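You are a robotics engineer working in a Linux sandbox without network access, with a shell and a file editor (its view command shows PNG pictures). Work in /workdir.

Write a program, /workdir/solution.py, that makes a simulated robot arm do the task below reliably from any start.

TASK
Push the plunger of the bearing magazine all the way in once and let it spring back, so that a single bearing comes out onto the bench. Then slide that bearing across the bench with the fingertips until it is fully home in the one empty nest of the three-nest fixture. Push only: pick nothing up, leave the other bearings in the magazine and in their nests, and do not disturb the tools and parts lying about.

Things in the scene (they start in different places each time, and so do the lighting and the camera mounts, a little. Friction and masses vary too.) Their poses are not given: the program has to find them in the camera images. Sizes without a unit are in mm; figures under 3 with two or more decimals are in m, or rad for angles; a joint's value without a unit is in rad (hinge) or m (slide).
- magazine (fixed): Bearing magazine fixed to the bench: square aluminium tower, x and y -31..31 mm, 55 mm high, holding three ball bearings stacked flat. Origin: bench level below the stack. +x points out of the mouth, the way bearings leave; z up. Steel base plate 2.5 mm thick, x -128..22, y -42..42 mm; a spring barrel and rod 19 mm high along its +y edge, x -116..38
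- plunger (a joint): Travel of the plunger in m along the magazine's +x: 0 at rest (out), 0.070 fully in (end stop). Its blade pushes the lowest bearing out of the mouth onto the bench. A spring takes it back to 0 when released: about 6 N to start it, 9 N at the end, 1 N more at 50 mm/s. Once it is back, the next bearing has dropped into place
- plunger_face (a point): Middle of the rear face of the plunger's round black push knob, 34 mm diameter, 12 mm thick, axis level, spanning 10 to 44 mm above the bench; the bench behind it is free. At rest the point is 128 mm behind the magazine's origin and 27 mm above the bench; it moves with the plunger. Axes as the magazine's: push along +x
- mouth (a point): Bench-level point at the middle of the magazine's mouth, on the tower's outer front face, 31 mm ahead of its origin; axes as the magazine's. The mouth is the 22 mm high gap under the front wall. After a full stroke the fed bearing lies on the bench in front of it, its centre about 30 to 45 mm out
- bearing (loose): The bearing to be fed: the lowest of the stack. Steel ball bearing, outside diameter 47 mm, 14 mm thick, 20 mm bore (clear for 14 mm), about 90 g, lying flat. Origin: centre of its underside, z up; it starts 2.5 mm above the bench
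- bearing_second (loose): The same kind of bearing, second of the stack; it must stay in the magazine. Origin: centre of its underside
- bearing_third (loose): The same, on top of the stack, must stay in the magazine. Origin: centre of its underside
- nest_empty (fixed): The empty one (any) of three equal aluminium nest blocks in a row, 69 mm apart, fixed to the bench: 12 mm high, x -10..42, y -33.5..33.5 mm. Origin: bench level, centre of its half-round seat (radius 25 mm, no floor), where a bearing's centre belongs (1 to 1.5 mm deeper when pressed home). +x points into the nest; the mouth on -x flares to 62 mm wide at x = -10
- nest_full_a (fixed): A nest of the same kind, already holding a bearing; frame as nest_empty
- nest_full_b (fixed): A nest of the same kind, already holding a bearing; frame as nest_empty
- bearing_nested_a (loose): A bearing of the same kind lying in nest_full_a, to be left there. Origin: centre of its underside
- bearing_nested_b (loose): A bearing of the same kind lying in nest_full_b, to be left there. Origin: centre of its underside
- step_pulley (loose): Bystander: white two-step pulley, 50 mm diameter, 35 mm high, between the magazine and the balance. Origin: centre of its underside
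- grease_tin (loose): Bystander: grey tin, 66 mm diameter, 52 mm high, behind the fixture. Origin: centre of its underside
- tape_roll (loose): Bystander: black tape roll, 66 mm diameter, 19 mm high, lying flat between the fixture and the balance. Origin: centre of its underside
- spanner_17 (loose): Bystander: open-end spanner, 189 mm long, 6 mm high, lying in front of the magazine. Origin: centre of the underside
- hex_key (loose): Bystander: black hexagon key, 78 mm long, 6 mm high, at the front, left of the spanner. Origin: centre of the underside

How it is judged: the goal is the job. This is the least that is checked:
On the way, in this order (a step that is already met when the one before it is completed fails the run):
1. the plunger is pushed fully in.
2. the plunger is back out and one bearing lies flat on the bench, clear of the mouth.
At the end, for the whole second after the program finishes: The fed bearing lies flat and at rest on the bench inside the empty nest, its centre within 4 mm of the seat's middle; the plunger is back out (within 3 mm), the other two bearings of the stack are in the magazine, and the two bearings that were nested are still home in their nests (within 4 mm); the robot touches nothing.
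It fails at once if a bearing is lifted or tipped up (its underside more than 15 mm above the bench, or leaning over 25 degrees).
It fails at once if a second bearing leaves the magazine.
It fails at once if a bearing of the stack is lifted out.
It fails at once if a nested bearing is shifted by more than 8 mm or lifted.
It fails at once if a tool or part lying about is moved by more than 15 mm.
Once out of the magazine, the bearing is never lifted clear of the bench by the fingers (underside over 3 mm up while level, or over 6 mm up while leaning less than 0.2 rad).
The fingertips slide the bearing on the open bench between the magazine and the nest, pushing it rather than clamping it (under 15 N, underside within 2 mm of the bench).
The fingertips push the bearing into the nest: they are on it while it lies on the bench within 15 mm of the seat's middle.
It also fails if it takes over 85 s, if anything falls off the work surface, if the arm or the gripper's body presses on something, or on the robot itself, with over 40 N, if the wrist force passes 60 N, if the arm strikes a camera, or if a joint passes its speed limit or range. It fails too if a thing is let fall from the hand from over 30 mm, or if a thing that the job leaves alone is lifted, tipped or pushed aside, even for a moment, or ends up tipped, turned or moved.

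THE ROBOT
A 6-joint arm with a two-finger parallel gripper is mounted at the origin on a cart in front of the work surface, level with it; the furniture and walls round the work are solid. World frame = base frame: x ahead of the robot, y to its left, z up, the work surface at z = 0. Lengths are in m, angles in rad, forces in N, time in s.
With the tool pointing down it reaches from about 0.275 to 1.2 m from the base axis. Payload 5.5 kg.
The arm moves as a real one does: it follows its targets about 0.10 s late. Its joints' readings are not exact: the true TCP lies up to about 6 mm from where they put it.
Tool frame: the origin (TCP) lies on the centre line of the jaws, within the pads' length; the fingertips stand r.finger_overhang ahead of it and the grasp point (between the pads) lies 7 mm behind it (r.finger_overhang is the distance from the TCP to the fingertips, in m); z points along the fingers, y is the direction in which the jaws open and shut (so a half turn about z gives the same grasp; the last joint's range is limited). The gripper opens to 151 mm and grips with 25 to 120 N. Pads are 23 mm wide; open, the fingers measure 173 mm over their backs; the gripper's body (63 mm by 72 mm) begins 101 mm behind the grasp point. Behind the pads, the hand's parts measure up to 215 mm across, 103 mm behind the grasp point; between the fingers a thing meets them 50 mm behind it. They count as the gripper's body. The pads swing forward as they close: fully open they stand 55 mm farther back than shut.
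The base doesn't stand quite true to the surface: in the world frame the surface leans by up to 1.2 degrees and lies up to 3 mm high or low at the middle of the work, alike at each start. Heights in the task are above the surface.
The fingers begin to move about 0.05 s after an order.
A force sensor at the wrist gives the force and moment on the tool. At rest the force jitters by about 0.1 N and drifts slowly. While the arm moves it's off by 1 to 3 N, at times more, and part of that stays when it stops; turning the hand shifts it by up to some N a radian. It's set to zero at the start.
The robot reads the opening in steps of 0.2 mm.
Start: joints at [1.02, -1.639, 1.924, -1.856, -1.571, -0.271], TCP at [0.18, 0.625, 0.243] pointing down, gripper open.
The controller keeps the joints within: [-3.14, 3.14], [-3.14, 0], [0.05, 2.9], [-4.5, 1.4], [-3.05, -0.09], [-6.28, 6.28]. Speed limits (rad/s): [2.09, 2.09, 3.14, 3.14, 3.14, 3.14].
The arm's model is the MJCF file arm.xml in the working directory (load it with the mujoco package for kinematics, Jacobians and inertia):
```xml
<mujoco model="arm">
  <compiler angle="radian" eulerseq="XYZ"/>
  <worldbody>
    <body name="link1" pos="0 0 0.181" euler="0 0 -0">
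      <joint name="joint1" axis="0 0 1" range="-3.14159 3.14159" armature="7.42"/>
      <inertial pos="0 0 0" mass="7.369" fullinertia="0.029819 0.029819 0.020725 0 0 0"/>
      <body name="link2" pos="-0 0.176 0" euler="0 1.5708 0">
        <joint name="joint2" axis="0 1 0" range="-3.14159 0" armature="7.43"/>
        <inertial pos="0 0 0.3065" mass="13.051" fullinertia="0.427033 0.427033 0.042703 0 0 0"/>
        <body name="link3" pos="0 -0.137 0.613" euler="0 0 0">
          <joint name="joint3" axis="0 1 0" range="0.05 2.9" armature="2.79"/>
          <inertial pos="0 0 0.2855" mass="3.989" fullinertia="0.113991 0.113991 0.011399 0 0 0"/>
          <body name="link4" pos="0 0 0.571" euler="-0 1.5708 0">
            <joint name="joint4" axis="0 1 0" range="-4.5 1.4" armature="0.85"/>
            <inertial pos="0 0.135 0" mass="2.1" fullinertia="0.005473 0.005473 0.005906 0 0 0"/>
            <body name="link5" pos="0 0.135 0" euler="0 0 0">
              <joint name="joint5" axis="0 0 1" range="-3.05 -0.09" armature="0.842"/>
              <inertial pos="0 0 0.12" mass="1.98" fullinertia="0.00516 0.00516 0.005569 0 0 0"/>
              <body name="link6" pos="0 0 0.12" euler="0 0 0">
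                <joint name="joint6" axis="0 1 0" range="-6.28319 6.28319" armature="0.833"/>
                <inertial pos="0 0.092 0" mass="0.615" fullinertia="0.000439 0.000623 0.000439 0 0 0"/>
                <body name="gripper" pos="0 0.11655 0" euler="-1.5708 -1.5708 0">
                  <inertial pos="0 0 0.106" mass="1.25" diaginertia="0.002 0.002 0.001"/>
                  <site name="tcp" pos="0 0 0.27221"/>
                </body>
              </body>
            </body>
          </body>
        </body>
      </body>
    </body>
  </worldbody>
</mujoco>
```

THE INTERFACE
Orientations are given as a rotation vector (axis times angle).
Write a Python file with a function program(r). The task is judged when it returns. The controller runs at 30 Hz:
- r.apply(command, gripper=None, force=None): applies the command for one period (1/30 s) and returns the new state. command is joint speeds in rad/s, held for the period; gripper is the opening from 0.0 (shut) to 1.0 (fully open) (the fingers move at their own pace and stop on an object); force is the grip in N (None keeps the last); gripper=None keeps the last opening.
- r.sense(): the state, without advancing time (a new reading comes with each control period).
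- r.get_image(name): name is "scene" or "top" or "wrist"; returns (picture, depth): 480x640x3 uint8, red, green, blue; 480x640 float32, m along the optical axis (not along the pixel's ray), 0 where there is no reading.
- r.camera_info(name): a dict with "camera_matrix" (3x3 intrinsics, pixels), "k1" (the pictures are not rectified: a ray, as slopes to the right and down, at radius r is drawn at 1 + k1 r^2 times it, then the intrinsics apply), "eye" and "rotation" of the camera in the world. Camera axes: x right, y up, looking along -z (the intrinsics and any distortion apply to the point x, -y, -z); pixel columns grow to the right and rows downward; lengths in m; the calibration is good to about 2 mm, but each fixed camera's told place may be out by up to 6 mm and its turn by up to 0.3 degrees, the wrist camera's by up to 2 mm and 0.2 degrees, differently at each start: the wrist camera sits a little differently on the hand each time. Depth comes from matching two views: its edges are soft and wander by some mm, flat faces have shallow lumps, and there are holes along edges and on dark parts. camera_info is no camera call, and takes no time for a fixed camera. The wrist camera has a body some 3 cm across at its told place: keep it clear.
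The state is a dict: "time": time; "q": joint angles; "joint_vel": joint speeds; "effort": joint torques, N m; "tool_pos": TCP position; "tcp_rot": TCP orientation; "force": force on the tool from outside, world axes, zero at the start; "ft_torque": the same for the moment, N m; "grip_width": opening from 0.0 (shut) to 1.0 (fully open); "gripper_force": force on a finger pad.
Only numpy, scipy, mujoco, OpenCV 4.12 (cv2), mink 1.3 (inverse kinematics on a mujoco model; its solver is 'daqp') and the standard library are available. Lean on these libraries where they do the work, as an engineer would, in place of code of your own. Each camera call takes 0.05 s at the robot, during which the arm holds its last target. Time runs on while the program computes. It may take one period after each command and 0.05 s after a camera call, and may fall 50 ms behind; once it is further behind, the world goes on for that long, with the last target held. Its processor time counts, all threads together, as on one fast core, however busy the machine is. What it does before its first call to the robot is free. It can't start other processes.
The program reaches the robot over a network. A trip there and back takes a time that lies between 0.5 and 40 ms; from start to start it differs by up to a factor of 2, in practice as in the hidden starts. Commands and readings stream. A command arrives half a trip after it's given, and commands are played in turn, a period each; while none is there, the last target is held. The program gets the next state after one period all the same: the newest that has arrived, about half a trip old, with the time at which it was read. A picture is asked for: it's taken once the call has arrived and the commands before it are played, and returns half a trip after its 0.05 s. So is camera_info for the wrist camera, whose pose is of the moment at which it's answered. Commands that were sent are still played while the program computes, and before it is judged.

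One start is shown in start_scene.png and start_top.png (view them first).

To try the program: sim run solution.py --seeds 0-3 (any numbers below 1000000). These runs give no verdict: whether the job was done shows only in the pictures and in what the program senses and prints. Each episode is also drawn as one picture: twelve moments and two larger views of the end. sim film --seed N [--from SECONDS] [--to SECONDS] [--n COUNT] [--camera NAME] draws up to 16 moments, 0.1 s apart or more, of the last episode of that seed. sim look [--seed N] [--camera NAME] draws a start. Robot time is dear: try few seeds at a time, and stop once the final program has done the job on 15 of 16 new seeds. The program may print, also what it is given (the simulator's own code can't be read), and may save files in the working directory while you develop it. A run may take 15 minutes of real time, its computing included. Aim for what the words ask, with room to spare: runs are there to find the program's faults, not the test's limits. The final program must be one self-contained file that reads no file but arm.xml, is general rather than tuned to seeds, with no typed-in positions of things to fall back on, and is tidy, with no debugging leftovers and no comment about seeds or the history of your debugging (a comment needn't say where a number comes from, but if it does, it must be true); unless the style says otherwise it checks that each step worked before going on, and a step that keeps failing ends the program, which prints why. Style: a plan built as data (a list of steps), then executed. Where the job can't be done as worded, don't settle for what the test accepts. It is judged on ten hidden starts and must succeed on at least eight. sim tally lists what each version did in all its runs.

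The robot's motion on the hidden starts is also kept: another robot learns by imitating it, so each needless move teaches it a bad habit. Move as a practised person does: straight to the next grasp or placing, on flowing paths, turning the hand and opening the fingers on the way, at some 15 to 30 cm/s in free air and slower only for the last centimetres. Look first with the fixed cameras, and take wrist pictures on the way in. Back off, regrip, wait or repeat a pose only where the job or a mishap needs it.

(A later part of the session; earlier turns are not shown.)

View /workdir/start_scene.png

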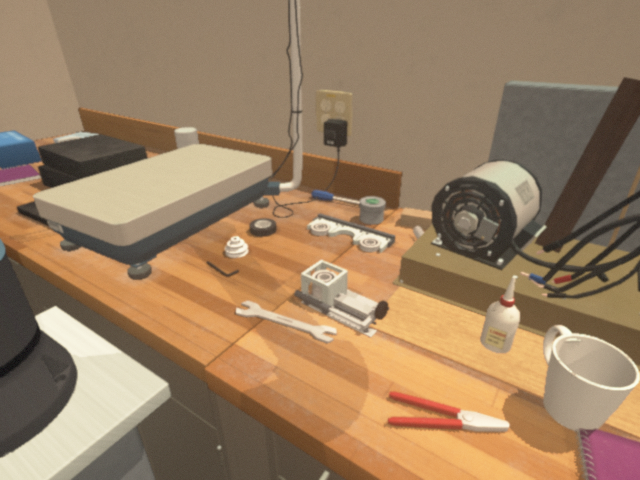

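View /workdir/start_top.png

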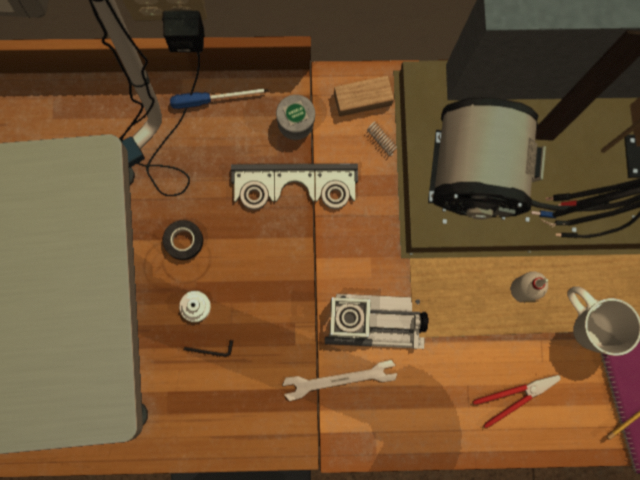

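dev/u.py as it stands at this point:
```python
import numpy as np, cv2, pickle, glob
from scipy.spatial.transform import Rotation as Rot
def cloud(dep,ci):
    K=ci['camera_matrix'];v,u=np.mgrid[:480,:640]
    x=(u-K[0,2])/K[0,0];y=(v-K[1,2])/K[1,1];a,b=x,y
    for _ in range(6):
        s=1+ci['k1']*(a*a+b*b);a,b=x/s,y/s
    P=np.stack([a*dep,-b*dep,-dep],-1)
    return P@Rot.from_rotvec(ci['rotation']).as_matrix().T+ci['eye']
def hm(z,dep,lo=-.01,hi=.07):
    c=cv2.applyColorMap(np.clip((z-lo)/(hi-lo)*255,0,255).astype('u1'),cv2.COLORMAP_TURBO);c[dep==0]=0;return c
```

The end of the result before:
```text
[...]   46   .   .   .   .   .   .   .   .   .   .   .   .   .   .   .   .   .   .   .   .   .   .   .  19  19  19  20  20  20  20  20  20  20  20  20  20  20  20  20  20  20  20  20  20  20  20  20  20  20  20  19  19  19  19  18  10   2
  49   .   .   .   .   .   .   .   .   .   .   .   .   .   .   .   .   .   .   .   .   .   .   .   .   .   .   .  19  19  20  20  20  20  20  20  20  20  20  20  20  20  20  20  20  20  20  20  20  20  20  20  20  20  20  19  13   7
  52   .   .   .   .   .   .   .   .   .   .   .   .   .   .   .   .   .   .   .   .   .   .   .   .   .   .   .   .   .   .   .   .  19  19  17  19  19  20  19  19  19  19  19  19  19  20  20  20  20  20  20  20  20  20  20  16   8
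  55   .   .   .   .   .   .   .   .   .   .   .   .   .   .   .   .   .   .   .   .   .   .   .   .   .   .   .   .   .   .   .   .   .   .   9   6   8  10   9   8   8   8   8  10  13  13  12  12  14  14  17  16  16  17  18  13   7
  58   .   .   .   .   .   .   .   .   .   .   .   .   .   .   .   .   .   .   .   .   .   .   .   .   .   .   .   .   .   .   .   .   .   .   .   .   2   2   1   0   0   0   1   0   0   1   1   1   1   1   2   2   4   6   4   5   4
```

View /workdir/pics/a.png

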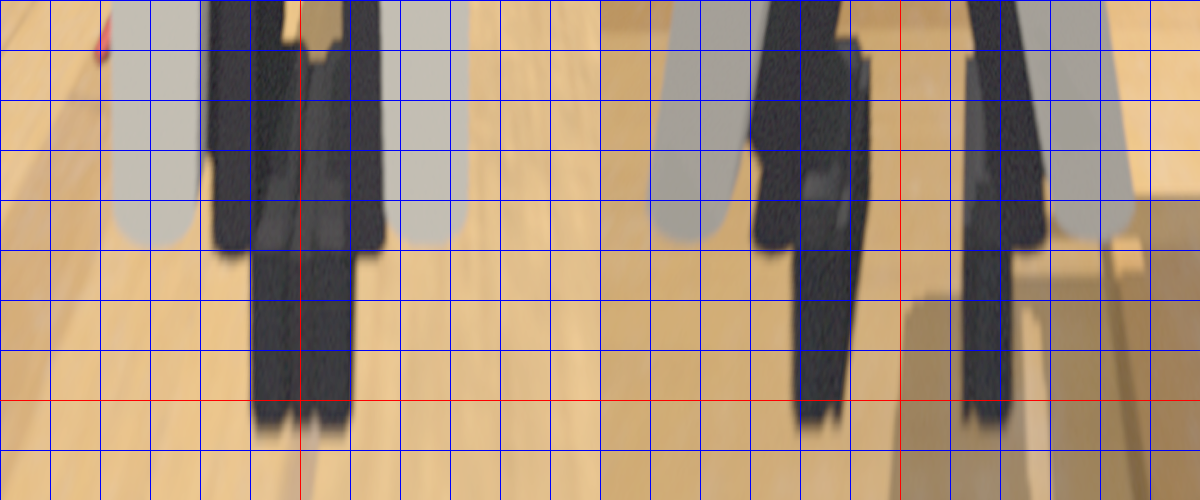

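```bash
cd /workdir; cat > solution.py <<'E'
"""Feed one bearing from the magazine and slide it into the empty nest.

The top camera finds the magazine and the empty nest; wrist pictures taken on the way refine
them. The shut fingers press the plunger. The slightly parted fingers then form a notch that
steers the bearing across the bench. Both pushes end on a rise in the wrist force.
Units: m, rad, N, s. Heights are measured from the bench.
"""
from collections import namedtuple
from itertools import combinations

import cv2
import mink
import mujoco
import numpy as np
from scipy import ndimage
from scipy.interpolate import BSpline
from scipy.optimize import least_squares
from scipy.spatial.transform import Rotation

DT = 1 / 30

# The parts
BEARING_RADIUS, BORE_RADIUS, BEARING_HEIGHT = 0.0235, 0.010, 0.014
SEAL_RADII = (0.0135, 0.0180)       # the dark ring on a bearing's face
KNOB_X, STROKE = -0.128, 0.070      # in the magazine's frame
FED_X = 0.064                       # about where a fed bearing lies, in the magazine's frame
NEST_PITCH = 0.069
HOME_X = 0.0015                     # centre of a bearing pressed home, in the nest's frame

# The hand. It is steered by its toe: a point between the pads' leading edges, just above the tips.
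FULL_OPENING = 0.151
PAD_HALF_WIDTH = 0.0115
TOE_ABOVE_TIPS = 0.0065
Posture = namedtuple("Posture", "height pitch roll gap")
PRESSING = Posture(0.024, 0.0, 0.0, 0.0)
UPRIGHT = Posture(0.0115, 0.0, 0.0, 0.026)
# Beside the magazine the hand rolls so that its links clear the tower, and pitches so that the
# heels of the pads clear flat tools on the bench.
LEANING = Posture(0.0138, np.radians(10), np.radians(-18), 0.014)
LEAN_FADE = (0.085, 0.135)          # the bearing's distances from the magazine over which it rights

# Motion
FREE_SPEED, LOOK_SPEED, SLIDE_SPEED, STROKE_SPEED = 0.28, 0.07, 0.11, 0.08
TOUCH_SPEED, CREEP_SPEED = 0.035, 0.009
ACCELERATION = 0.7
TURN_ARM = 0.14                     # a turn of 1 rad counts as this much travel
PICTURE_AGE = 0.03                  # how much older a picture is than the reading that follows it
LOOK_HEIGHT = 0.085
NEST_LOOK_DISTANCE = 0.065          # from here on the wrist camera sees the whole seat
END_STOP_FORCE, SEAT_FORCE, BUMP_FORCE = 14.0, 3.0, 10.0

ATTEMPTS = 3


class StepFailed(Exception):
    pass


def require(condition, reason):
    if not condition:
        raise StepFailed(reason)


# ---------------------------------------------------------------- geometry

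def unit(angle):
    return np.stack([np.cos(angle), np.sin(angle)], axis=-1)


def bearing_of(vector):
    return np.arctan2(vector[..., 1], vector[..., 0])


def wrap(angle):
    return (angle + np.pi) % (2 * np.pi) - np.pi


class Frame(namedtuple("Frame", "x y yaw")):
    """A pose on the bench."""

    @property
    def origin(self):
        return np.array([self.x, self.y])

    @property
    def axes(self):
        return np.array([unit(self.yaw), unit(self.yaw + np.pi / 2)])

    def world(self, x, y=0.0):
        return self.origin + np.array([x, y]) @ self.axes

    def local(self, xy):
        return (xy - self.origin) @ self.axes.T


class Plane(namedtuple("Plane", "slope offset")):
    """The bench's surface."""

    def z(self, xy):
        return xy @ self.slope + self.offset

    def level(self, points):
        """The same points with heights above this plane in place of z."""
        return np.c_[points[:, :2], points[:, 2] - self.z(points[:, :2])]

    def refit(self, points, bands):
        """Fit to the points within each of the narrowing bands in turn."""
        plane, terms = self, np.c_[points[:, :2], np.ones(len(points))]
        for band in bands:
            near = np.abs(points[:, 2] - plane.z(points[:, :2])) < band
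            require(near.sum() > 200, "the bench is not in view")
            fit = np.linalg.lstsq(terms[near], points[near, 2], rcond=None)[0]
            plane = Plane(fit[:2], fit[2])
        return plane


def spline(controls, count=150):
    """Points on the clamped B-spline of a control polygon."""
    controls = np.array(controls)
    degree = min(3, len(controls) - 1)
    knots = np.r_[[0] * degree, np.linspace(0, 1, len(controls) - degree + 1), [1] * degree]
    return BSpline(knots, controls, degree)(np.linspace(0, 1, count))


# ---------------------------------------------------------------- perception

class View:
    """A picture with its depth and the pose of the camera."""

    def __init__(self, picture, lens, eye, rotation):
        self.colour, self.depth = picture
        self.matrix = np.array(lens["camera_matrix"])
        self.distortion = np.array([lens["k1"], 0.0, 0.0, 0.0])
        self.eye = np.array(eye)
        self.axes = rotation.as_matrix() @ np.diag([1, -1, -1])

    def points(self, stride):
        rows, columns = (stride * index for index in np.nonzero(self.depth[::stride, ::stride]))
        pixels = np.c_[columns, rows].astype(np.float32)[:, None]
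        slopes = cv2.undistortPoints(pixels, self.matrix, self.distortion)[:, 0]
        rays = np.c_[slopes, np.ones(len(slopes))] @ self.axes.T
        return self.eye + rays * self.depth[rows, columns, None]

    def pixels(self, points):
        seen = (points - self.eye) @ self.axes
        slopes = seen[..., :2] / seen[..., 2:]
        slopes *= 1 + self.distortion[0] * np.sum(slopes ** 2, axis=-1, keepdims=True)
        return (slopes * np.diag(self.matrix)[:2] + self.matrix[:2, 2]).astype(np.float32)


def grid(low, high, cell):
    return np.stack(np.meshgrid(*map(np.arange, low, high, (cell, cell)), indexing="ij"), axis=-1)


def radii(reach, cell):
    """Each cell's distance from the middle of a square template."""
    steps = np.arange(-round(reach / cell), round(reach / cell) + 1) * cell
    return np.hypot(*np.meshgrid(steps, steps))


def best_matches(score, template, low, cell, count):
    """Places and scores of the highest peaks of a template match, best first."""
    peaks = np.argwhere(score == cv2.dilate(score, np.ones((9, 9))))
    peaks = peaks[np.argsort(-score[tuple(peaks.T)])[:count]]
    return [(low + (peak + len(template) // 2) * cell, score[tuple(peak)]) for peak in peaks]


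def find_rings(view, bench, low, high, cell, count):
    """Places within a rectangle that look most like a bearing lying on the bench."""
    xy = grid(low, high, cell)
    pixels = view.pixels(np.dstack([xy, bench.z(xy) + BEARING_HEIGHT]))
    image = np.log(cv2.remap(view.colour[..., 2], pixels, None, cv2.INTER_LINEAR) + np.float32(10))
    radius = radii(BEARING_RADIUS, cell)
    seal = (radius > SEAL_RADII[0]) & (radius < SEAL_RADII[1])
    steel = (radius > BORE_RADIUS) & (radius < BEARING_RADIUS) & ~seal
    template = (steel / steel.sum() - seal / seal.sum()).astype(np.float32)
    contrast = cv2.matchTemplate(image, template, cv2.TM_CCORR)
    return best_matches(contrast, template, low, cell, count)


class Relief:
    """A part's height as seen from above, for fitting to depth points."""
    CELL, MARGIN = 0.001, 0.03

    def __init__(self, height_at, low, high):
        self.low, self.high = np.array(low), np.array(high)
        xy = grid(self.low - self.MARGIN, self.high + self.MARGIN, self.CELL)
        heights = height_at(xy[..., 0], xy[..., 1])
        self.soft, self.sharp = (ndimage.gaussian_filter(heights, blur) for blur in (4.0, 1.3))

    def under(self, points, pose, count):
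        """At most count of the points that lie over the part."""
        local = pose.local(points[:, :2])
        inside = points[np.all((local > self.low) & (local < self.high), axis=1)]
        return inside[::len(inside) // count + 1]

    def errors(self, pose, points, heights):
        cells = (Frame(*pose).local(points[:, :2]) - self.low + self.MARGIN) / self.CELL
        return points[:, 2] - ndimage.map_coordinates(heights, cells.T, order=1, mode="nearest")

    def misfit(self, points, pose):
        """Mean height error; infinite if the part is hardly in view."""
        points = self.under(points, pose, 2500)
        return np.abs(self.errors(pose, points, self.sharp)).mean() if len(points) > 300 else np.inf

    def fit(self, points, pose):
        for heights, count in ((self.soft, 1000), (self.sharp, 2500)):
            sample = self.under(points, pose, count)
            require(len(sample) > 300, "too few depth readings")
            pose = Frame(*least_squares(self.errors, pose, args=(sample, heights), loss="soft_l1",
                                        f_scale=0.003, x_scale=[1, 1, 10], ftol=1e-3, gtol=None,
                                        max_nfev=8).x)
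        return pose


def bearing_heights(x, y):
    radius = np.hypot(x, y)
    return BEARING_HEIGHT * ((radius > BORE_RADIUS) & (radius < BEARING_RADIUS))


def magazine_heights(x, y):
    heights = np.zeros_like(x)
    for x0, x1, y0, y1, top in (
            (-0.128, 0.022, -0.042, 0.042, 0.0025),     # base plate
            (-0.116, -0.031, -0.012, 0.012, 0.015),     # blade
            (-0.116, -0.031, 0.032, 0.038, 0.013),      # rod
            (-0.040, 0.038, 0.031, 0.041, 0.017),       # spring barrel
            (-0.116, -0.108, 0.0, 0.040, 0.020),        # crossbar
            (-0.128, -0.108, -0.015, 0.015, 0.036),     # knob
            (-0.031, 0.031, -0.031, 0.031, 0.055),      # tower
            (-0.026, 0.026, -0.026, 0.026, 0.038)):     # stack
        heights[(x > x0) & (x < x1) & (y > y0) & (y < y1)] = top
    heights[np.hypot(x, y) < BORE_RADIUS] = 0.010
    return heights


def fixture_relief(full):
    """The fixture in the frame of its empty nest; full holds the y of the other two."""
    def height_at(x, y):
        heights = np.zeros_like(x)
        for centre in (0.0, *full):
            side = np.abs(y - centre)
            block = (x > -0.010) & (x < 0.042) & (side < NEST_PITCH / 2)
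            seat = (np.hypot(x, side) < 0.025) | ((x < 0) & (side < 0.025 - 0.6 * x))
            heights[block & ~seat] = 0.012
            heights[(x >= 0.042) & (x < 0.054) & (side < NEST_PITCH / 2)] = 0.020   # back rail
            if centre:
                heights = np.maximum(heights, bearing_heights(x, side))
        return heights
    return Relief(height_at, (-0.032, min(0, *full) - 0.045), (0.062, max(0, *full) + 0.045))


MAGAZINE = Relief(magazine_heights, (-0.135, -0.045), (0.045, 0.045))
BEARING = Relief(bearing_heights, (-0.029, -0.029), (0.029, 0.029))
FIXTURES = {full: fixture_relief(NEST_PITCH * np.array(full)) for full in ((1, 2), (-1, 1), (-2, -1))}


def near(points, xy, reach):
    return points[np.all(np.abs(points[:, :2] - xy) < reach, axis=1)]


def find_magazine(points, low, high):
    """Try the magazine at every heading on each tower-sized bump."""
    cell = 0.005
    bins = [np.arange(a, b, cell) - cell / 2 for a, b in zip(low, high)]
    total = np.histogram2d(*points[:, :2].T, bins, weights=np.clip(points[:, 2], 0, 0.08))[0]
    heights = total / np.maximum(np.histogram2d(*points[:, :2].T, bins)[0], 1)
    tower = (0.042 * (radii(0.05, cell) < 0.034)).astype(np.float32)
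    score = -cv2.matchTemplate(heights.astype(np.float32), tower, cv2.TM_SQDIFF)
    trials = []
    for xy, _ in best_matches(score, tower, low, cell, 4):
        around = near(points, xy, 0.15)
        poses = [Frame(*xy, yaw) for yaw in np.radians(np.arange(-180, 180, 10))]
        trials += [(MAGAZINE.misfit(around, pose), pose) for pose in poses]
    pose = MAGAZINE.fit(points, min(trials)[1])
    require(MAGAZINE.misfit(points, pose) < 0.008, "the magazine is not in the top picture")
    return pose


def find_empty_nest(view, bench, points, low, high):
    """Try each layout of the fixture on each pair of bearings that are rightly spaced."""
    rings = [xy for xy, _ in find_rings(view, bench, low, high, 0.0015, 10)]
    trials = []
    for pair in combinations(rings, 2):
        for first, second in (pair, pair[::-1]):
            for (a, b), relief in FIXTURES.items():
                if abs(np.linalg.norm(second - first) - (b - a) * NEST_PITCH) < 0.007:
                    pose = Frame(*first + (second - first) * a / (a - b),
                                 wrap(bearing_of(second - first) - np.pi / 2))
                    trials.append((relief.misfit(points, pose), pose, (a, b)))
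    require(trials and min(trials)[0] < 0.005, "the fixture is not in the top picture")
    _, pose, layout = min(trials)
    return pose, FIXTURES[layout]


def find_bearing(view, bench, points, around, reach):
    """Centre of the bearing that lies flat on the bench nearest to a place, within reach."""
    half = reach + BEARING_RADIUS
    points = near(points, around, half + 0.01)
    rings = [xy for xy, contrast in find_rings(view, bench, around - half, around + half, 0.0007, 4)
             if contrast > 0.25 and BEARING.misfit(points, Frame(*xy, 0.0)) < 0.004]
    require(rings, "no bearing lies flat where one is expected")
    return min(rings, key=lambda xy: np.linalg.norm(xy - around))


# ---------------------------------------------------------------- motion

class Arm:
    """Moves the toe along paths of poses: x, y, z, yaw, pitch, roll and the gap of the fingers."""
    METRIC = np.array([1, 1, 1, TURN_ARM, TURN_ARM, TURN_ARM, 0])
    DOWN = Rotation.from_euler("x", np.pi)

    def __init__(self, r, model):
        self.r = r
        self.state = r.sense()
        self.joints = mink.Configuration(model, np.array(self.state["q"]))
        self.task = mink.FrameTask("tcp", "site", position_cost=1.0, orientation_cost=1.0)
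        self.limits = [mink.ConfigurationLimit(model)]
        self.toe = np.array([PAD_HALF_WIDTH, 0, r.finger_overhang - TOE_ABOVE_TIPS])
        tcp, turn = self.tool(self.state)
        self.pose = np.r_[tcp + turn.apply(self.toe), (turn * self.DOWN).as_euler("ZYX"),
                          self.state["grip_width"] * FULL_OPENING]
        self.velocity = np.zeros(7)
        self.lens = r.camera_info("wrist")
        self.mount = (turn.inv().apply(self.lens["eye"] - tcp),
                      turn.inv() * Rotation.from_rotvec(self.lens["rotation"]))

    @staticmethod
    def tool(state):
        return np.array(state["tool_pos"]), Rotation.from_rotvec(state["tcp_rot"])

    @property
    def speed(self):
        return np.linalg.norm(self.velocity * self.METRIC)

    @property
    def force(self):
        return np.array(self.state["force"])

    def measured_toe(self):
        tcp, turn = self.tool(self.state)
        return tcp + turn.apply(self.toe)

    def command(self, pose):
        turn = Rotation.from_euler("ZYX", pose[3:6]) * self.DOWN
        self.task.set_target(mink.SE3.from_rotation_and_translation(
            mink.SO3.from_matrix(turn.as_matrix()), pose[:3] - turn.apply(self.toe)))
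        before = self.joints.q
        for _ in range(2):
            rates = mink.solve_ik(self.joints, [self.task], DT, "daqp", limits=self.limits)
            self.joints.integrate_inplace(rates, DT)
        self.state = self.r.apply((self.joints.q - before) / DT,
                                  gripper=float(np.clip(pose[6] / FULL_OPENING, 0, 1)), force=25)
        self.pose, self.velocity = pose, (pose - self.pose) / DT

    def follow(self, path, speeds, end_speed=0.0, until=None):
        """Run along a path within its speed limits; True if until() cut the run short."""
        steps = np.diff(path, axis=0)
        lengths = np.maximum(np.linalg.norm(steps * self.METRIC, axis=1), 1e-9)
        bends = np.linalg.norm(np.diff(steps[:, :3] / lengths[:, None], axis=0), axis=1) / lengths[1:]
        squares = np.broadcast_to(speeds, len(path)) ** 2
        squares[1:-1] = np.minimum(squares[1:-1], ACCELERATION / (bends + 1e-9))
        squares[0], squares[-1] = self.speed ** 2, end_speed ** 2
        gain = 2 * ACCELERATION * np.r_[0, np.cumsum(lengths)]
        squares = np.minimum(np.minimum.accumulate(squares - gain) + gain,
                             np.minimum.accumulate((squares + gain)[::-1])[::-1] - gain)
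        speeds = np.sqrt(np.maximum(squares, 0))
        times = np.r_[0, np.cumsum(2 * lengths / (speeds[1:] + speeds[:-1]))]
        ticks = np.linspace(0, times[-1], max(1, round(times[-1] / DT)) + 1)[1:]
        for pose in np.transpose([np.interp(ticks, times, column) for column in path.T]):
            self.command(pose)
            if until and until():
                self.velocity = np.zeros(7)
                return True
        if not end_speed:
            self.velocity = np.zeros(7)
        return False

    def sweep(self, controls, end_speed=0.0, until=None):
        """Flow on from the present motion along control points, given as (pose, speed limit)."""
        rows = [np.r_[self.pose, max(self.speed, controls[0][1])]]
        if self.speed:
            rows.append(rows[0] + np.r_[self.velocity * 0.12, 0])
        path = spline(rows + [np.r_[pose, speed] for pose, speed in controls])
        return self.follow(path[:, :-1], path[:, -1], end_speed, until)

    def resistance(self, yaw):
        """A gauge of the force that opposes a push along yaw, counted from now."""
        zero = self.force
        return lambda: (zero - self.force)[:2] @ unit(yaw)

    def bump_guard(self):
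        zero = self.force
        return lambda: np.linalg.norm(self.force - zero) > BUMP_FORCE

    def look(self):
        """A wrist picture, and where the hand was when it was taken."""
        before, picture, after = self.state, self.r.get_image("wrist"), self.r.sense()
        share = 1 - PICTURE_AGE / max(after["time"] - before["time"], PICTURE_AGE)
        (tcp0, turn0), (tcp1, turn1) = self.tool(before), self.tool(after)
        tcp = tcp0 + share * (tcp1 - tcp0)
        turn = turn0 * (turn0.inv() * turn1) ** share
        self.state = after
        view = View(picture, self.lens, tcp + turn.apply(self.mount[0]), turn * self.mount[1])
        return view, Frame(*(tcp + turn.apply(self.toe))[:2], (turn * self.DOWN).as_euler("ZYX")[0])


def notch_depth(gap):
    """How far ahead of the toe the centre of a bearing lies that touches both pads."""
    return np.sqrt(BEARING_RADIUS ** 2 - (gap / 2) ** 2)


# ---------------------------------------------------------------- the job

class Job:
    """What is known of the scene, and the steps that the plan is made of."""

    def __init__(self, r, model):
        self.r = r
        self.arm = Arm(r, model)
        self.bench = self.magazine = self.nest = self.fixture = self.bearing = None
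        self.spring_force = None

    def hand(self, xy, yaw, posture, height=None):
        z = self.bench.z(xy) + (posture.height if height is None else height)
        return np.r_[xy, z, yaw, posture[1:]]

    def on_plunger_axis(self, x, height=None):
        return self.hand(self.magazine.world(x), self.magazine.yaw, PRESSING, height)

    def posture_at(self, centre):
        share = np.interp(np.linalg.norm(centre - self.magazine.origin), LEAN_FADE, (0, 1))
        share = share * share * (3 - 2 * share)
        return Posture(*(1 - share) * np.array(LEANING) + share * np.array(UPRIGHT))

    def behind(self, centre, yaw, back=0.0, height=None):
        """The hand's pose for pushing a bearing at centre along yaw, drawn back from it a little."""
        posture = self.posture_at(centre)
        return self.hand(centre - (notch_depth(posture.gap) + back) * unit(yaw), yaw, posture, height)

    def pushed_centre(self):
        pose = self.arm.pose
        return pose[:2] + notch_depth(pose[6]) * unit(pose[3])

    def pushing_path(self, controls):
        """The bearing's track along control points, and the hand's poses that drive it."""
        track = spline(controls, 80)
        yaws = np.unwrap(bearing_of(np.gradient(track, axis=0, edge_order=2)))
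        path = np.array([self.behind(centre, yaw) for centre, yaw in zip(track, yaws)])
        path += np.linspace(1, 0, len(path))[:, None] ** 2 * (self.arm.pose - path[0])
        return track, path

    def beside_magazine(self):
        return np.linalg.norm(self.bearing - self.magazine.origin) < LEAN_FADE[0]

    def first_heading(self):
        """Along the tower's face while the bearing is next to it, else towards the nest's mouth."""
        if self.beside_magazine():
            return wrap(self.magazine.yaw - np.pi / 2)
        lead = 0.4 * self.nest.local(self.bearing)[0]
        return bearing_of(self.nest.world(lead + 0.01) - self.bearing)

    def look_at_bench(self, around):
        """Take a wrist picture and refit the bench to it."""
        view, toe = self.arm.look()
        points = near(view.points(3), around, 0.16)
        self.bench = self.bench.refit(near(points, around, 0.11)[::3], (0.012, 0.005, 0.002, 0.0015))
        points = self.bench.level(points)
        return view, toe, points[(points[:, 2] > -0.004) & (points[:, 2] < 0.06)]

    def rise(self):
        """Lift the hand straight up if it is down among the parts."""
        pose = self.arm.pose.copy()
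        if pose[2] < self.bench.z(pose[:2]) + LOOK_HEIGHT - 0.01:
            pose[:2] -= 0.004 * unit(pose[3])
            pose[2] = self.bench.z(pose[:2]) + LOOK_HEIGHT
            self.arm.sweep([(pose, SLIDE_SPEED)])

    def survey(self):
        lens = self.r.camera_info("top")
        view = View(self.r.get_image("top"), lens, lens["eye"], Rotation.from_rotvec(lens["rotation"]))
        points = view.points(2)
        self.bench = Plane(np.zeros(2), 0.0).refit(points[::7], (0.025, 0.012, 0.008, 0.006, 0.005))
        points = self.bench.level(points)
        points = points[points[:, 2] > -0.015]
        low, high = np.percentile(points[points[:, 2] < 0.01, :2], (0.5, 99.5), axis=0)
        self.magazine = find_magazine(points, low, high)
        self.nest, self.fixture = find_empty_nest(view, self.bench, points, low, high)

    def sight_magazine(self):
        """Swing round the base and down over the magazine, and place it exactly in passing."""
        self.rise()
        start, over = self.arm.pose, self.on_plunger_axis(-0.045, 0.16)
        controls = [(over, FREE_SPEED), (self.on_plunger_axis(-0.090, 0.125), FREE_SPEED)]
        if np.linalg.norm(start[:2] - over[:2]) > 0.3:
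            for share in (0.7, 0.35):
                via = start + share * (over - start)
                via[:2] *= max(1, 0.43 / np.linalg.norm(via[:2]))     # keep off the arm's inner limit
                via[2], via[6] = start[2], 0.0
                controls.insert(0, (via, FREE_SPEED))
        self.arm.sweep(controls, LOOK_SPEED)
        _, _, points = self.look_at_bench(self.magazine.world(0.02))
        found = MAGAZINE.fit(points, self.magazine)
        require(MAGAZINE.misfit(points, found) < 0.006, "the wrist camera does not see the magazine")
        # The top camera's error is much the same at the nest as it is here.
        self.nest = Frame(*self.nest.origin + found.origin - self.magazine.origin, self.nest.yaw)
        self.magazine = found

    def reach_knob(self):
        bumped = self.arm.sweep([(self.on_plunger_axis(KNOB_X - 0.020, 0.085), FREE_SPEED),
                                 (self.on_plunger_axis(KNOB_X - 0.020, 0.045), 0.15),
                                 (self.on_plunger_axis(KNOB_X - 0.018), 0.10),
                                 (self.on_plunger_axis(KNOB_X - 0.005), 0.05)],
                                TOUCH_SPEED, self.arm.bump_guard())
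        require(not bumped, "the fingers met something on the way behind the knob")
        self.spring_force = self.arm.resistance(self.magazine.yaw)

    def press_plunger(self):
        start, stop = self.magazine.local(self.arm.pose[:2])[0], KNOB_X + STROKE
        xs = np.linspace(start, stop + 0.008, 100)
        speeds = np.interp(xs, [KNOB_X + 0.002, KNOB_X + 0.008, stop - 0.014, stop - 0.003],
                           [TOUCH_SPEED, STROKE_SPEED, STROKE_SPEED, CREEP_SPEED])

        def travel():
            return self.magazine.local(self.arm.measured_toe()[:2])[0] - KNOB_X

        def stopped():
            # The faster part of the stroke meets more drag, so only a jam may end it.
            return self.spring_force() > END_STOP_FORCE * (1 if travel() > STROKE - 0.005 else 2)

        felt = self.arm.follow(np.array([self.on_plunger_axis(x) for x in xs]), speeds, until=stopped)
        require(felt, "the plunger's end stop was not felt")
        require(travel() > STROKE - 0.005, f"the plunger stuck at {1000 * travel():.0f} mm")

    def release_plunger(self):
        """Draw back with the knob until it is at rest, and lift away behind it."""
        self.arm.sweep([(self.on_plunger_axis(KNOB_X + 0.020), 0.13),
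                        (self.on_plunger_axis(KNOB_X - 0.002), 0.13),
                        (self.on_plunger_axis(KNOB_X - 0.012), 0.13),
                        (self.on_plunger_axis(KNOB_X - 0.012, 0.05), 0.15)], 0.12)
        require(abs(self.spring_force()) < 6, "the fingers are not free of the knob")
        self.bearing = self.magazine.world(FED_X)

    def sight_bearing(self):
        """Cross over the parts, turning and parting the fingers, and find the bearing below."""
        start, yaw = self.arm.pose, self.first_heading()
        above = self.behind(self.bearing, yaw, 0.010, LOOK_HEIGHT)
        controls = [(self.behind(self.bearing, yaw, 0.010, LOOK_HEIGHT + 0.03), FREE_SPEED),
                    (above, FREE_SPEED)]
        if np.linalg.norm(start[:2] - above[:2]) > 0.1:
            via = start + 0.1 * (above - start)
            via[2] = above[2] + 0.025
            controls.insert(0, (via, FREE_SPEED))
        self.arm.sweep(controls, LOOK_SPEED)
        view, _, points = self.look_at_bench(self.bearing)
        self.bearing = find_bearing(view, self.bench, points, self.bearing, 0.05)
        if self.beside_magazine():
            require(self.magazine.local(self.bearing)[0] > 0.031 + BEARING_RADIUS,
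                    "the bearing is not clear of the mouth")
            knob = near(points, self.magazine.world(KNOB_X + 0.05), 0.010)
            require(np.sum(knob[:, 2] > 0.028) < 10, "the plunger has not sprung back")

    def reach_bearing(self):
        yaw = self.first_heading()
        bumped = self.arm.sweep([(self.behind(self.bearing, yaw, 0.008, 0.045), 0.15),
                                 (self.behind(self.bearing, yaw, 0.008, 0.022), 0.08),
                                 (self.behind(self.bearing, yaw, 0.007), 0.05),
                                 (self.behind(self.bearing, yaw), TOUCH_SPEED)],
                                TOUCH_SPEED, self.arm.bump_guard())
        require(not bumped, "the fingers met something on the way behind the bearing")

    def slide_to_nest(self):
        """Steer the bearing to just before the nest, and place the nest exactly from there."""
        start, ahead = self.bearing, unit(self.arm.pose[3])
        span = np.linalg.norm(self.nest.origin - start)
        if span < NEST_LOOK_DISTANCE + 0.01:
            return
        track, path = self.pushing_path([start, start + 0.17 * span * ahead, start + 0.40 * span * ahead,
                                         self.nest.world(-0.36 * span), self.nest.world(-0.15 * span),
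                                         self.nest.origin])
        far = np.linalg.norm(track - self.nest.origin, axis=1) > NEST_LOOK_DISTANCE
        speeds = np.interp(np.linalg.norm(track - start, axis=1), (0, 0.025), (TOUCH_SPEED, SLIDE_SPEED))
        bumped = self.arm.follow(path[far], speeds[far], 0.05, self.arm.bump_guard())
        self.bearing = self.pushed_centre()
        require(not bumped, "the slide was blocked")
        view, toe, points = self.look_at_bench(self.bearing)
        expected = toe.world(notch_depth(self.arm.pose[6]))
        self.bearing = find_bearing(view, self.bench, points, expected, 0.02)
        require(np.linalg.norm(self.bearing - expected) < 0.007, "the bearing has left the fingers")
        self.refit_nest(points)
        # The bearing is in the notch, so its seeming offset from there is the camera's error.
        self.nest = Frame(*self.nest.origin + expected - self.bearing, self.nest.yaw)

    def refit_nest(self, points):
        points = points[(np.linalg.norm(points[:, :2] - self.bearing, axis=1) > BEARING_RADIUS + 0.003)
                        & (points[:, 2] < 0.025)]
        found = self.fixture.fit(points, self.nest)
        require(self.fixture.misfit(points, found) < 0.003, "the wrist camera does not see the nest")
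        self.nest = found

    def seat_bearing(self):
        start, ahead = self.pushed_centre(), unit(self.arm.pose[3])
        creep_from = HOME_X - 0.005
        span = creep_from - self.nest.local(start)[0]
        bumped = False
        if span > 0.003:
            track, path = self.pushing_path([start, start + 0.25 * span * ahead,
                                             self.nest.world(creep_from - 0.5 * span),
                                             self.nest.world(creep_from - 0.25 * span),
                                             self.nest.world(creep_from)])
            speeds = np.interp(self.nest.local(track)[:, 0], (-0.035, creep_from), (0.08, 0.015))
            bumped = self.arm.follow(path, speeds, CREEP_SPEED, self.arm.bump_guard())
        resistance = self.arm.resistance(self.nest.yaw)
        felt = bumped or self.arm.sweep(
            [(self.behind(self.nest.world(HOME_X + 0.006), self.nest.yaw), CREEP_SPEED)],
            until=lambda: resistance() > SEAT_FORCE)
        self.bearing = self.pushed_centre()
        require(felt, "the back of the seat was not felt")

    def withdraw_and_check(self):
        yaw = self.arm.pose[3]
        self.arm.sweep([(self.behind(self.bearing, yaw, 0.014), 0.10),
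                        (self.behind(self.bearing, yaw, 0.018, 0.03), 0.15),
                        (self.behind(self.bearing, yaw, 0.018, LOOK_HEIGHT), 0.20)])
        view, _, points = self.look_at_bench(self.bearing)
        self.bearing = find_bearing(view, self.bench, points, self.bearing, 0.02)
        self.refit_nest(points)
        miss = np.linalg.norm(self.nest.local(self.bearing))
        require(miss < 0.0035, f"the bearing lies {1000 * miss:.1f} mm from the middle of the seat")
        print(f"Done: the bearing is home, {1000 * miss:.1f} mm from the middle of the seat.")


# Each step checks its own outcome. After a failure the hand is lifted clear and the plan resumes
# at the step named; the plunger may be pressed only once, so that step has no second try.
Step = namedtuple("Step", "action resume_at")
PLAN = [
    Step(Job.survey, Job.survey),
    Step(Job.sight_magazine, Job.sight_magazine),
    Step(Job.reach_knob, Job.sight_magazine),
    Step(Job.press_plunger, None),
    Step(Job.release_plunger, None),
    Step(Job.sight_bearing, Job.sight_bearing),
    Step(Job.reach_bearing, Job.sight_bearing),
    Step(Job.slide_to_nest, Job.sight_bearing),
    Step(Job.seat_bearing, Job.sight_bearing),
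    Step(Job.withdraw_and_check, Job.sight_bearing),
]


def program(r):
    cv2.setNumThreads(1)
    job = Job(r, mujoco.MjModel.from_xml_path("arm.xml"))
    actions = [step.action for step in PLAN]
    failures = [0] * len(PLAN)
    index = 0
    while index < len(PLAN):
        step = PLAN[index]
        try:
            step.action(job)
            index += 1
        except StepFailed as reason:
            failures[index] += 1
            print(f"{step.action.__name__} failed: {reason}.")
            if job.bench is not None:
                job.rise()
            if step.resume_at is None or failures[index] == ATTEMPTS:
                print("Giving up.")
                return
            index = actions.index(step.resume_at)
E
cat > dev/off.py <<'E'
import sys; sys.path.insert(0,'.')
from u import *
import solution as S, time
np.set_printoptions(precision=4,suppress=True,linewidth=200)
cv2.setNumThreads(1)
def V(e): return S.View(e[0],e[1],e[1]['eye'],Rot.from_rotvec(e[1]['rotation']))
for f in sorted(glob.glob('data/[ge]_*')):
    d=pickle.load(open(f,'rb'))
    class R:
        camera_info=lambda s,n:d[n][1]
        get_image=lambda s,n:d[n][0]
    j=S.Job.__new__(S.Job); j.r=R(); t=time.process_time(); j.survey(); print(f,'t',time.process_time()-t,np.array(j.magazine),np.array(j.nest))
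    v=V(d['top']);P=j.bench.level(v.points(2));P=P[P[:,2]>-.015];print(' misfit',S.MAGAZINE.misfit(P,j.magazine),j.fixture.misfit(P,j.nest),[round(float(c),2) for _,c in S.find_rings(v,j.bench,np.array([.2,-.6]),np.array([.85,.3]),.0015,10)])
    if 'w0' in d:
        class A: pass
        j.arm=A()
        for k in ('w0','w4','w5'):
            j.arm.look=lambda:(V(d[k]),None);t=time.process_time()
            v,_,P=j.look_at_bench(j.magazine.world(.02) if k!='w5' else j.nest.world(-.06)); t1=time.process_time()-t
            if k!='w5': m=S.MAGAZINE.fit(P,j.magazine); print(' ',k,np.array(m),S.MAGAZINE.misfit(P,m),j.bench,t1,time.process_time()-t)
            if k=='w4': t=time.process_time(); b=S.find_bearing(v,j.bench,P,m.world(.064),.05); print('  b',m.local(b),S.BEARING.misfit(P,S.Frame(*b,0)),time.process_time()-t,S.find_rings(v,j.bench,b-.07,b+.07,.0007,4))
            if k=='w5': j.bearing=np.zeros(2); j.refit_nest(P); print('  n',np.array(j.nest),j.fixture.misfit(P,j.nest),time.process_time()-t,[j.nest.local(x) for x,c in S.find_rings(v,j.bench,j.nest.origin-.17,j.nest.origin+.17,.0007,2)])
E
OMP_NUM_THREADS=1 python dev/off.py
```

```text
data/e_1799214613747.pkl t 0.37242509200000007 [ 0.4324 -0.2305  1.4062] [ 0.6627 -0.2065  0.1326]
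 misfit 0.004992594923631514 0.0035690153263206958 [0.48, 0.43, 0.42, 0.38, 0.35, 0.32, 0.3, 0.27, 0.26, 0.25]
  w0 [ 0.4224 -0.2353  1.4004] 0.005333188317970281 Plane(slope=array([-0.0058, -0.0232]), offset=np.float64(-0.004577055501126076)) 0.01109483499999997 0.026145957999999858
  w4 [ 0.4229 -0.2344  1.4076] 0.006255910167804692 Plane(slope=array([-0.0041, -0.0209]), offset=np.float64(-0.004594887399620583)) 0.009253379999999867 0.0245521179999999
  b [ 0.0635 -0.0015] 0.0014989358564045426 0.009242214999999998 [(array([ 0.4347, -0.172 ]), np.float32(0.6577403)), (array([ 0.4375, -0.1839]), np.float32(0.1989096)), (array([ 0.441 , -0.2119]), np.float32(0.19360213)), (array([ 0.4655, -0.1986]), np.float32(0.18364564))]
  n [ 0.6552 -0.2133  0.1244] 0.0011652891487286398 0.032748027999999874 [array([0.0005, 0.1383]), array([0.0003, 0.0692])]
data/e_1799214617905.pkl t 0.2865526959999998 [ 0.4187 -0.2392  1.5973] [ 0.6458 -0.1318 -0.0549]
 misfit 0.0054784711197218595 0.003973943037865952 [0.57, 0.46, 0.45, 0.4, 0.31, 0.3, 0.27, 0.26, 0.25, 0.24]
  w0 [ 0.4132 -0.2373  1.59  ] 0.005123800610586989 Plane(slope=array([-0.0052, -0.0205]), offset=np.float64(-0.003990744650668986)) 0.008909114000000162 0.025948497999999987
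  w4 [ 0.4153 -0.2377  1.6089] 0.006169897952131903 Plane(slope=array([-0.0035, -0.0177]), offset=np.float64(-0.004109259247252815)) 0.009922653000000281 0.02665121699999995
  b [ 0.0632 -0.0021] 0.0013632685602220365 0.007434195000000088 [(array([ 0.415 , -0.1744]), np.float32(0.52193165)), (array([ 0.3737, -0.173 ]), np.float32(0.23555332)), (array([ 0.4311, -0.2122]), np.float32(0.16481766)), (array([ 0.4521, -0.1947]), np.float32(0.16390276))]
  n [ 0.6447 -0.1301 -0.0521] 0.001361693142590681 0.032561619999999625 [array([-0.0005, -0.0686]), array([-0.    ,  0.0695])]
data/g_1799214419764.pkl t 0.293178975 [ 0.4371 -0.1848  1.7349] [ 0.6595 -0.0695 -0.1083]
 misfit 0.005423805161755158 0.003535271435013502 [0.52, 0.46, 0.45, 0.42, 0.32, 0.31, 0.3, 0.3, 0.27, 0.27]
data/g_1799214422204.pkl t 0.2761786769999999 [ 0.4473 -0.2338  1.3751] [ 0.6253 -0.1273  0.0867]
 misfit 0.005275837780071319 0.0036205899035377737 [0.54, 0.47, 0.43, 0.36, 0.31, 0.3, 0.29, 0.27, 0.27, 0.25]
```

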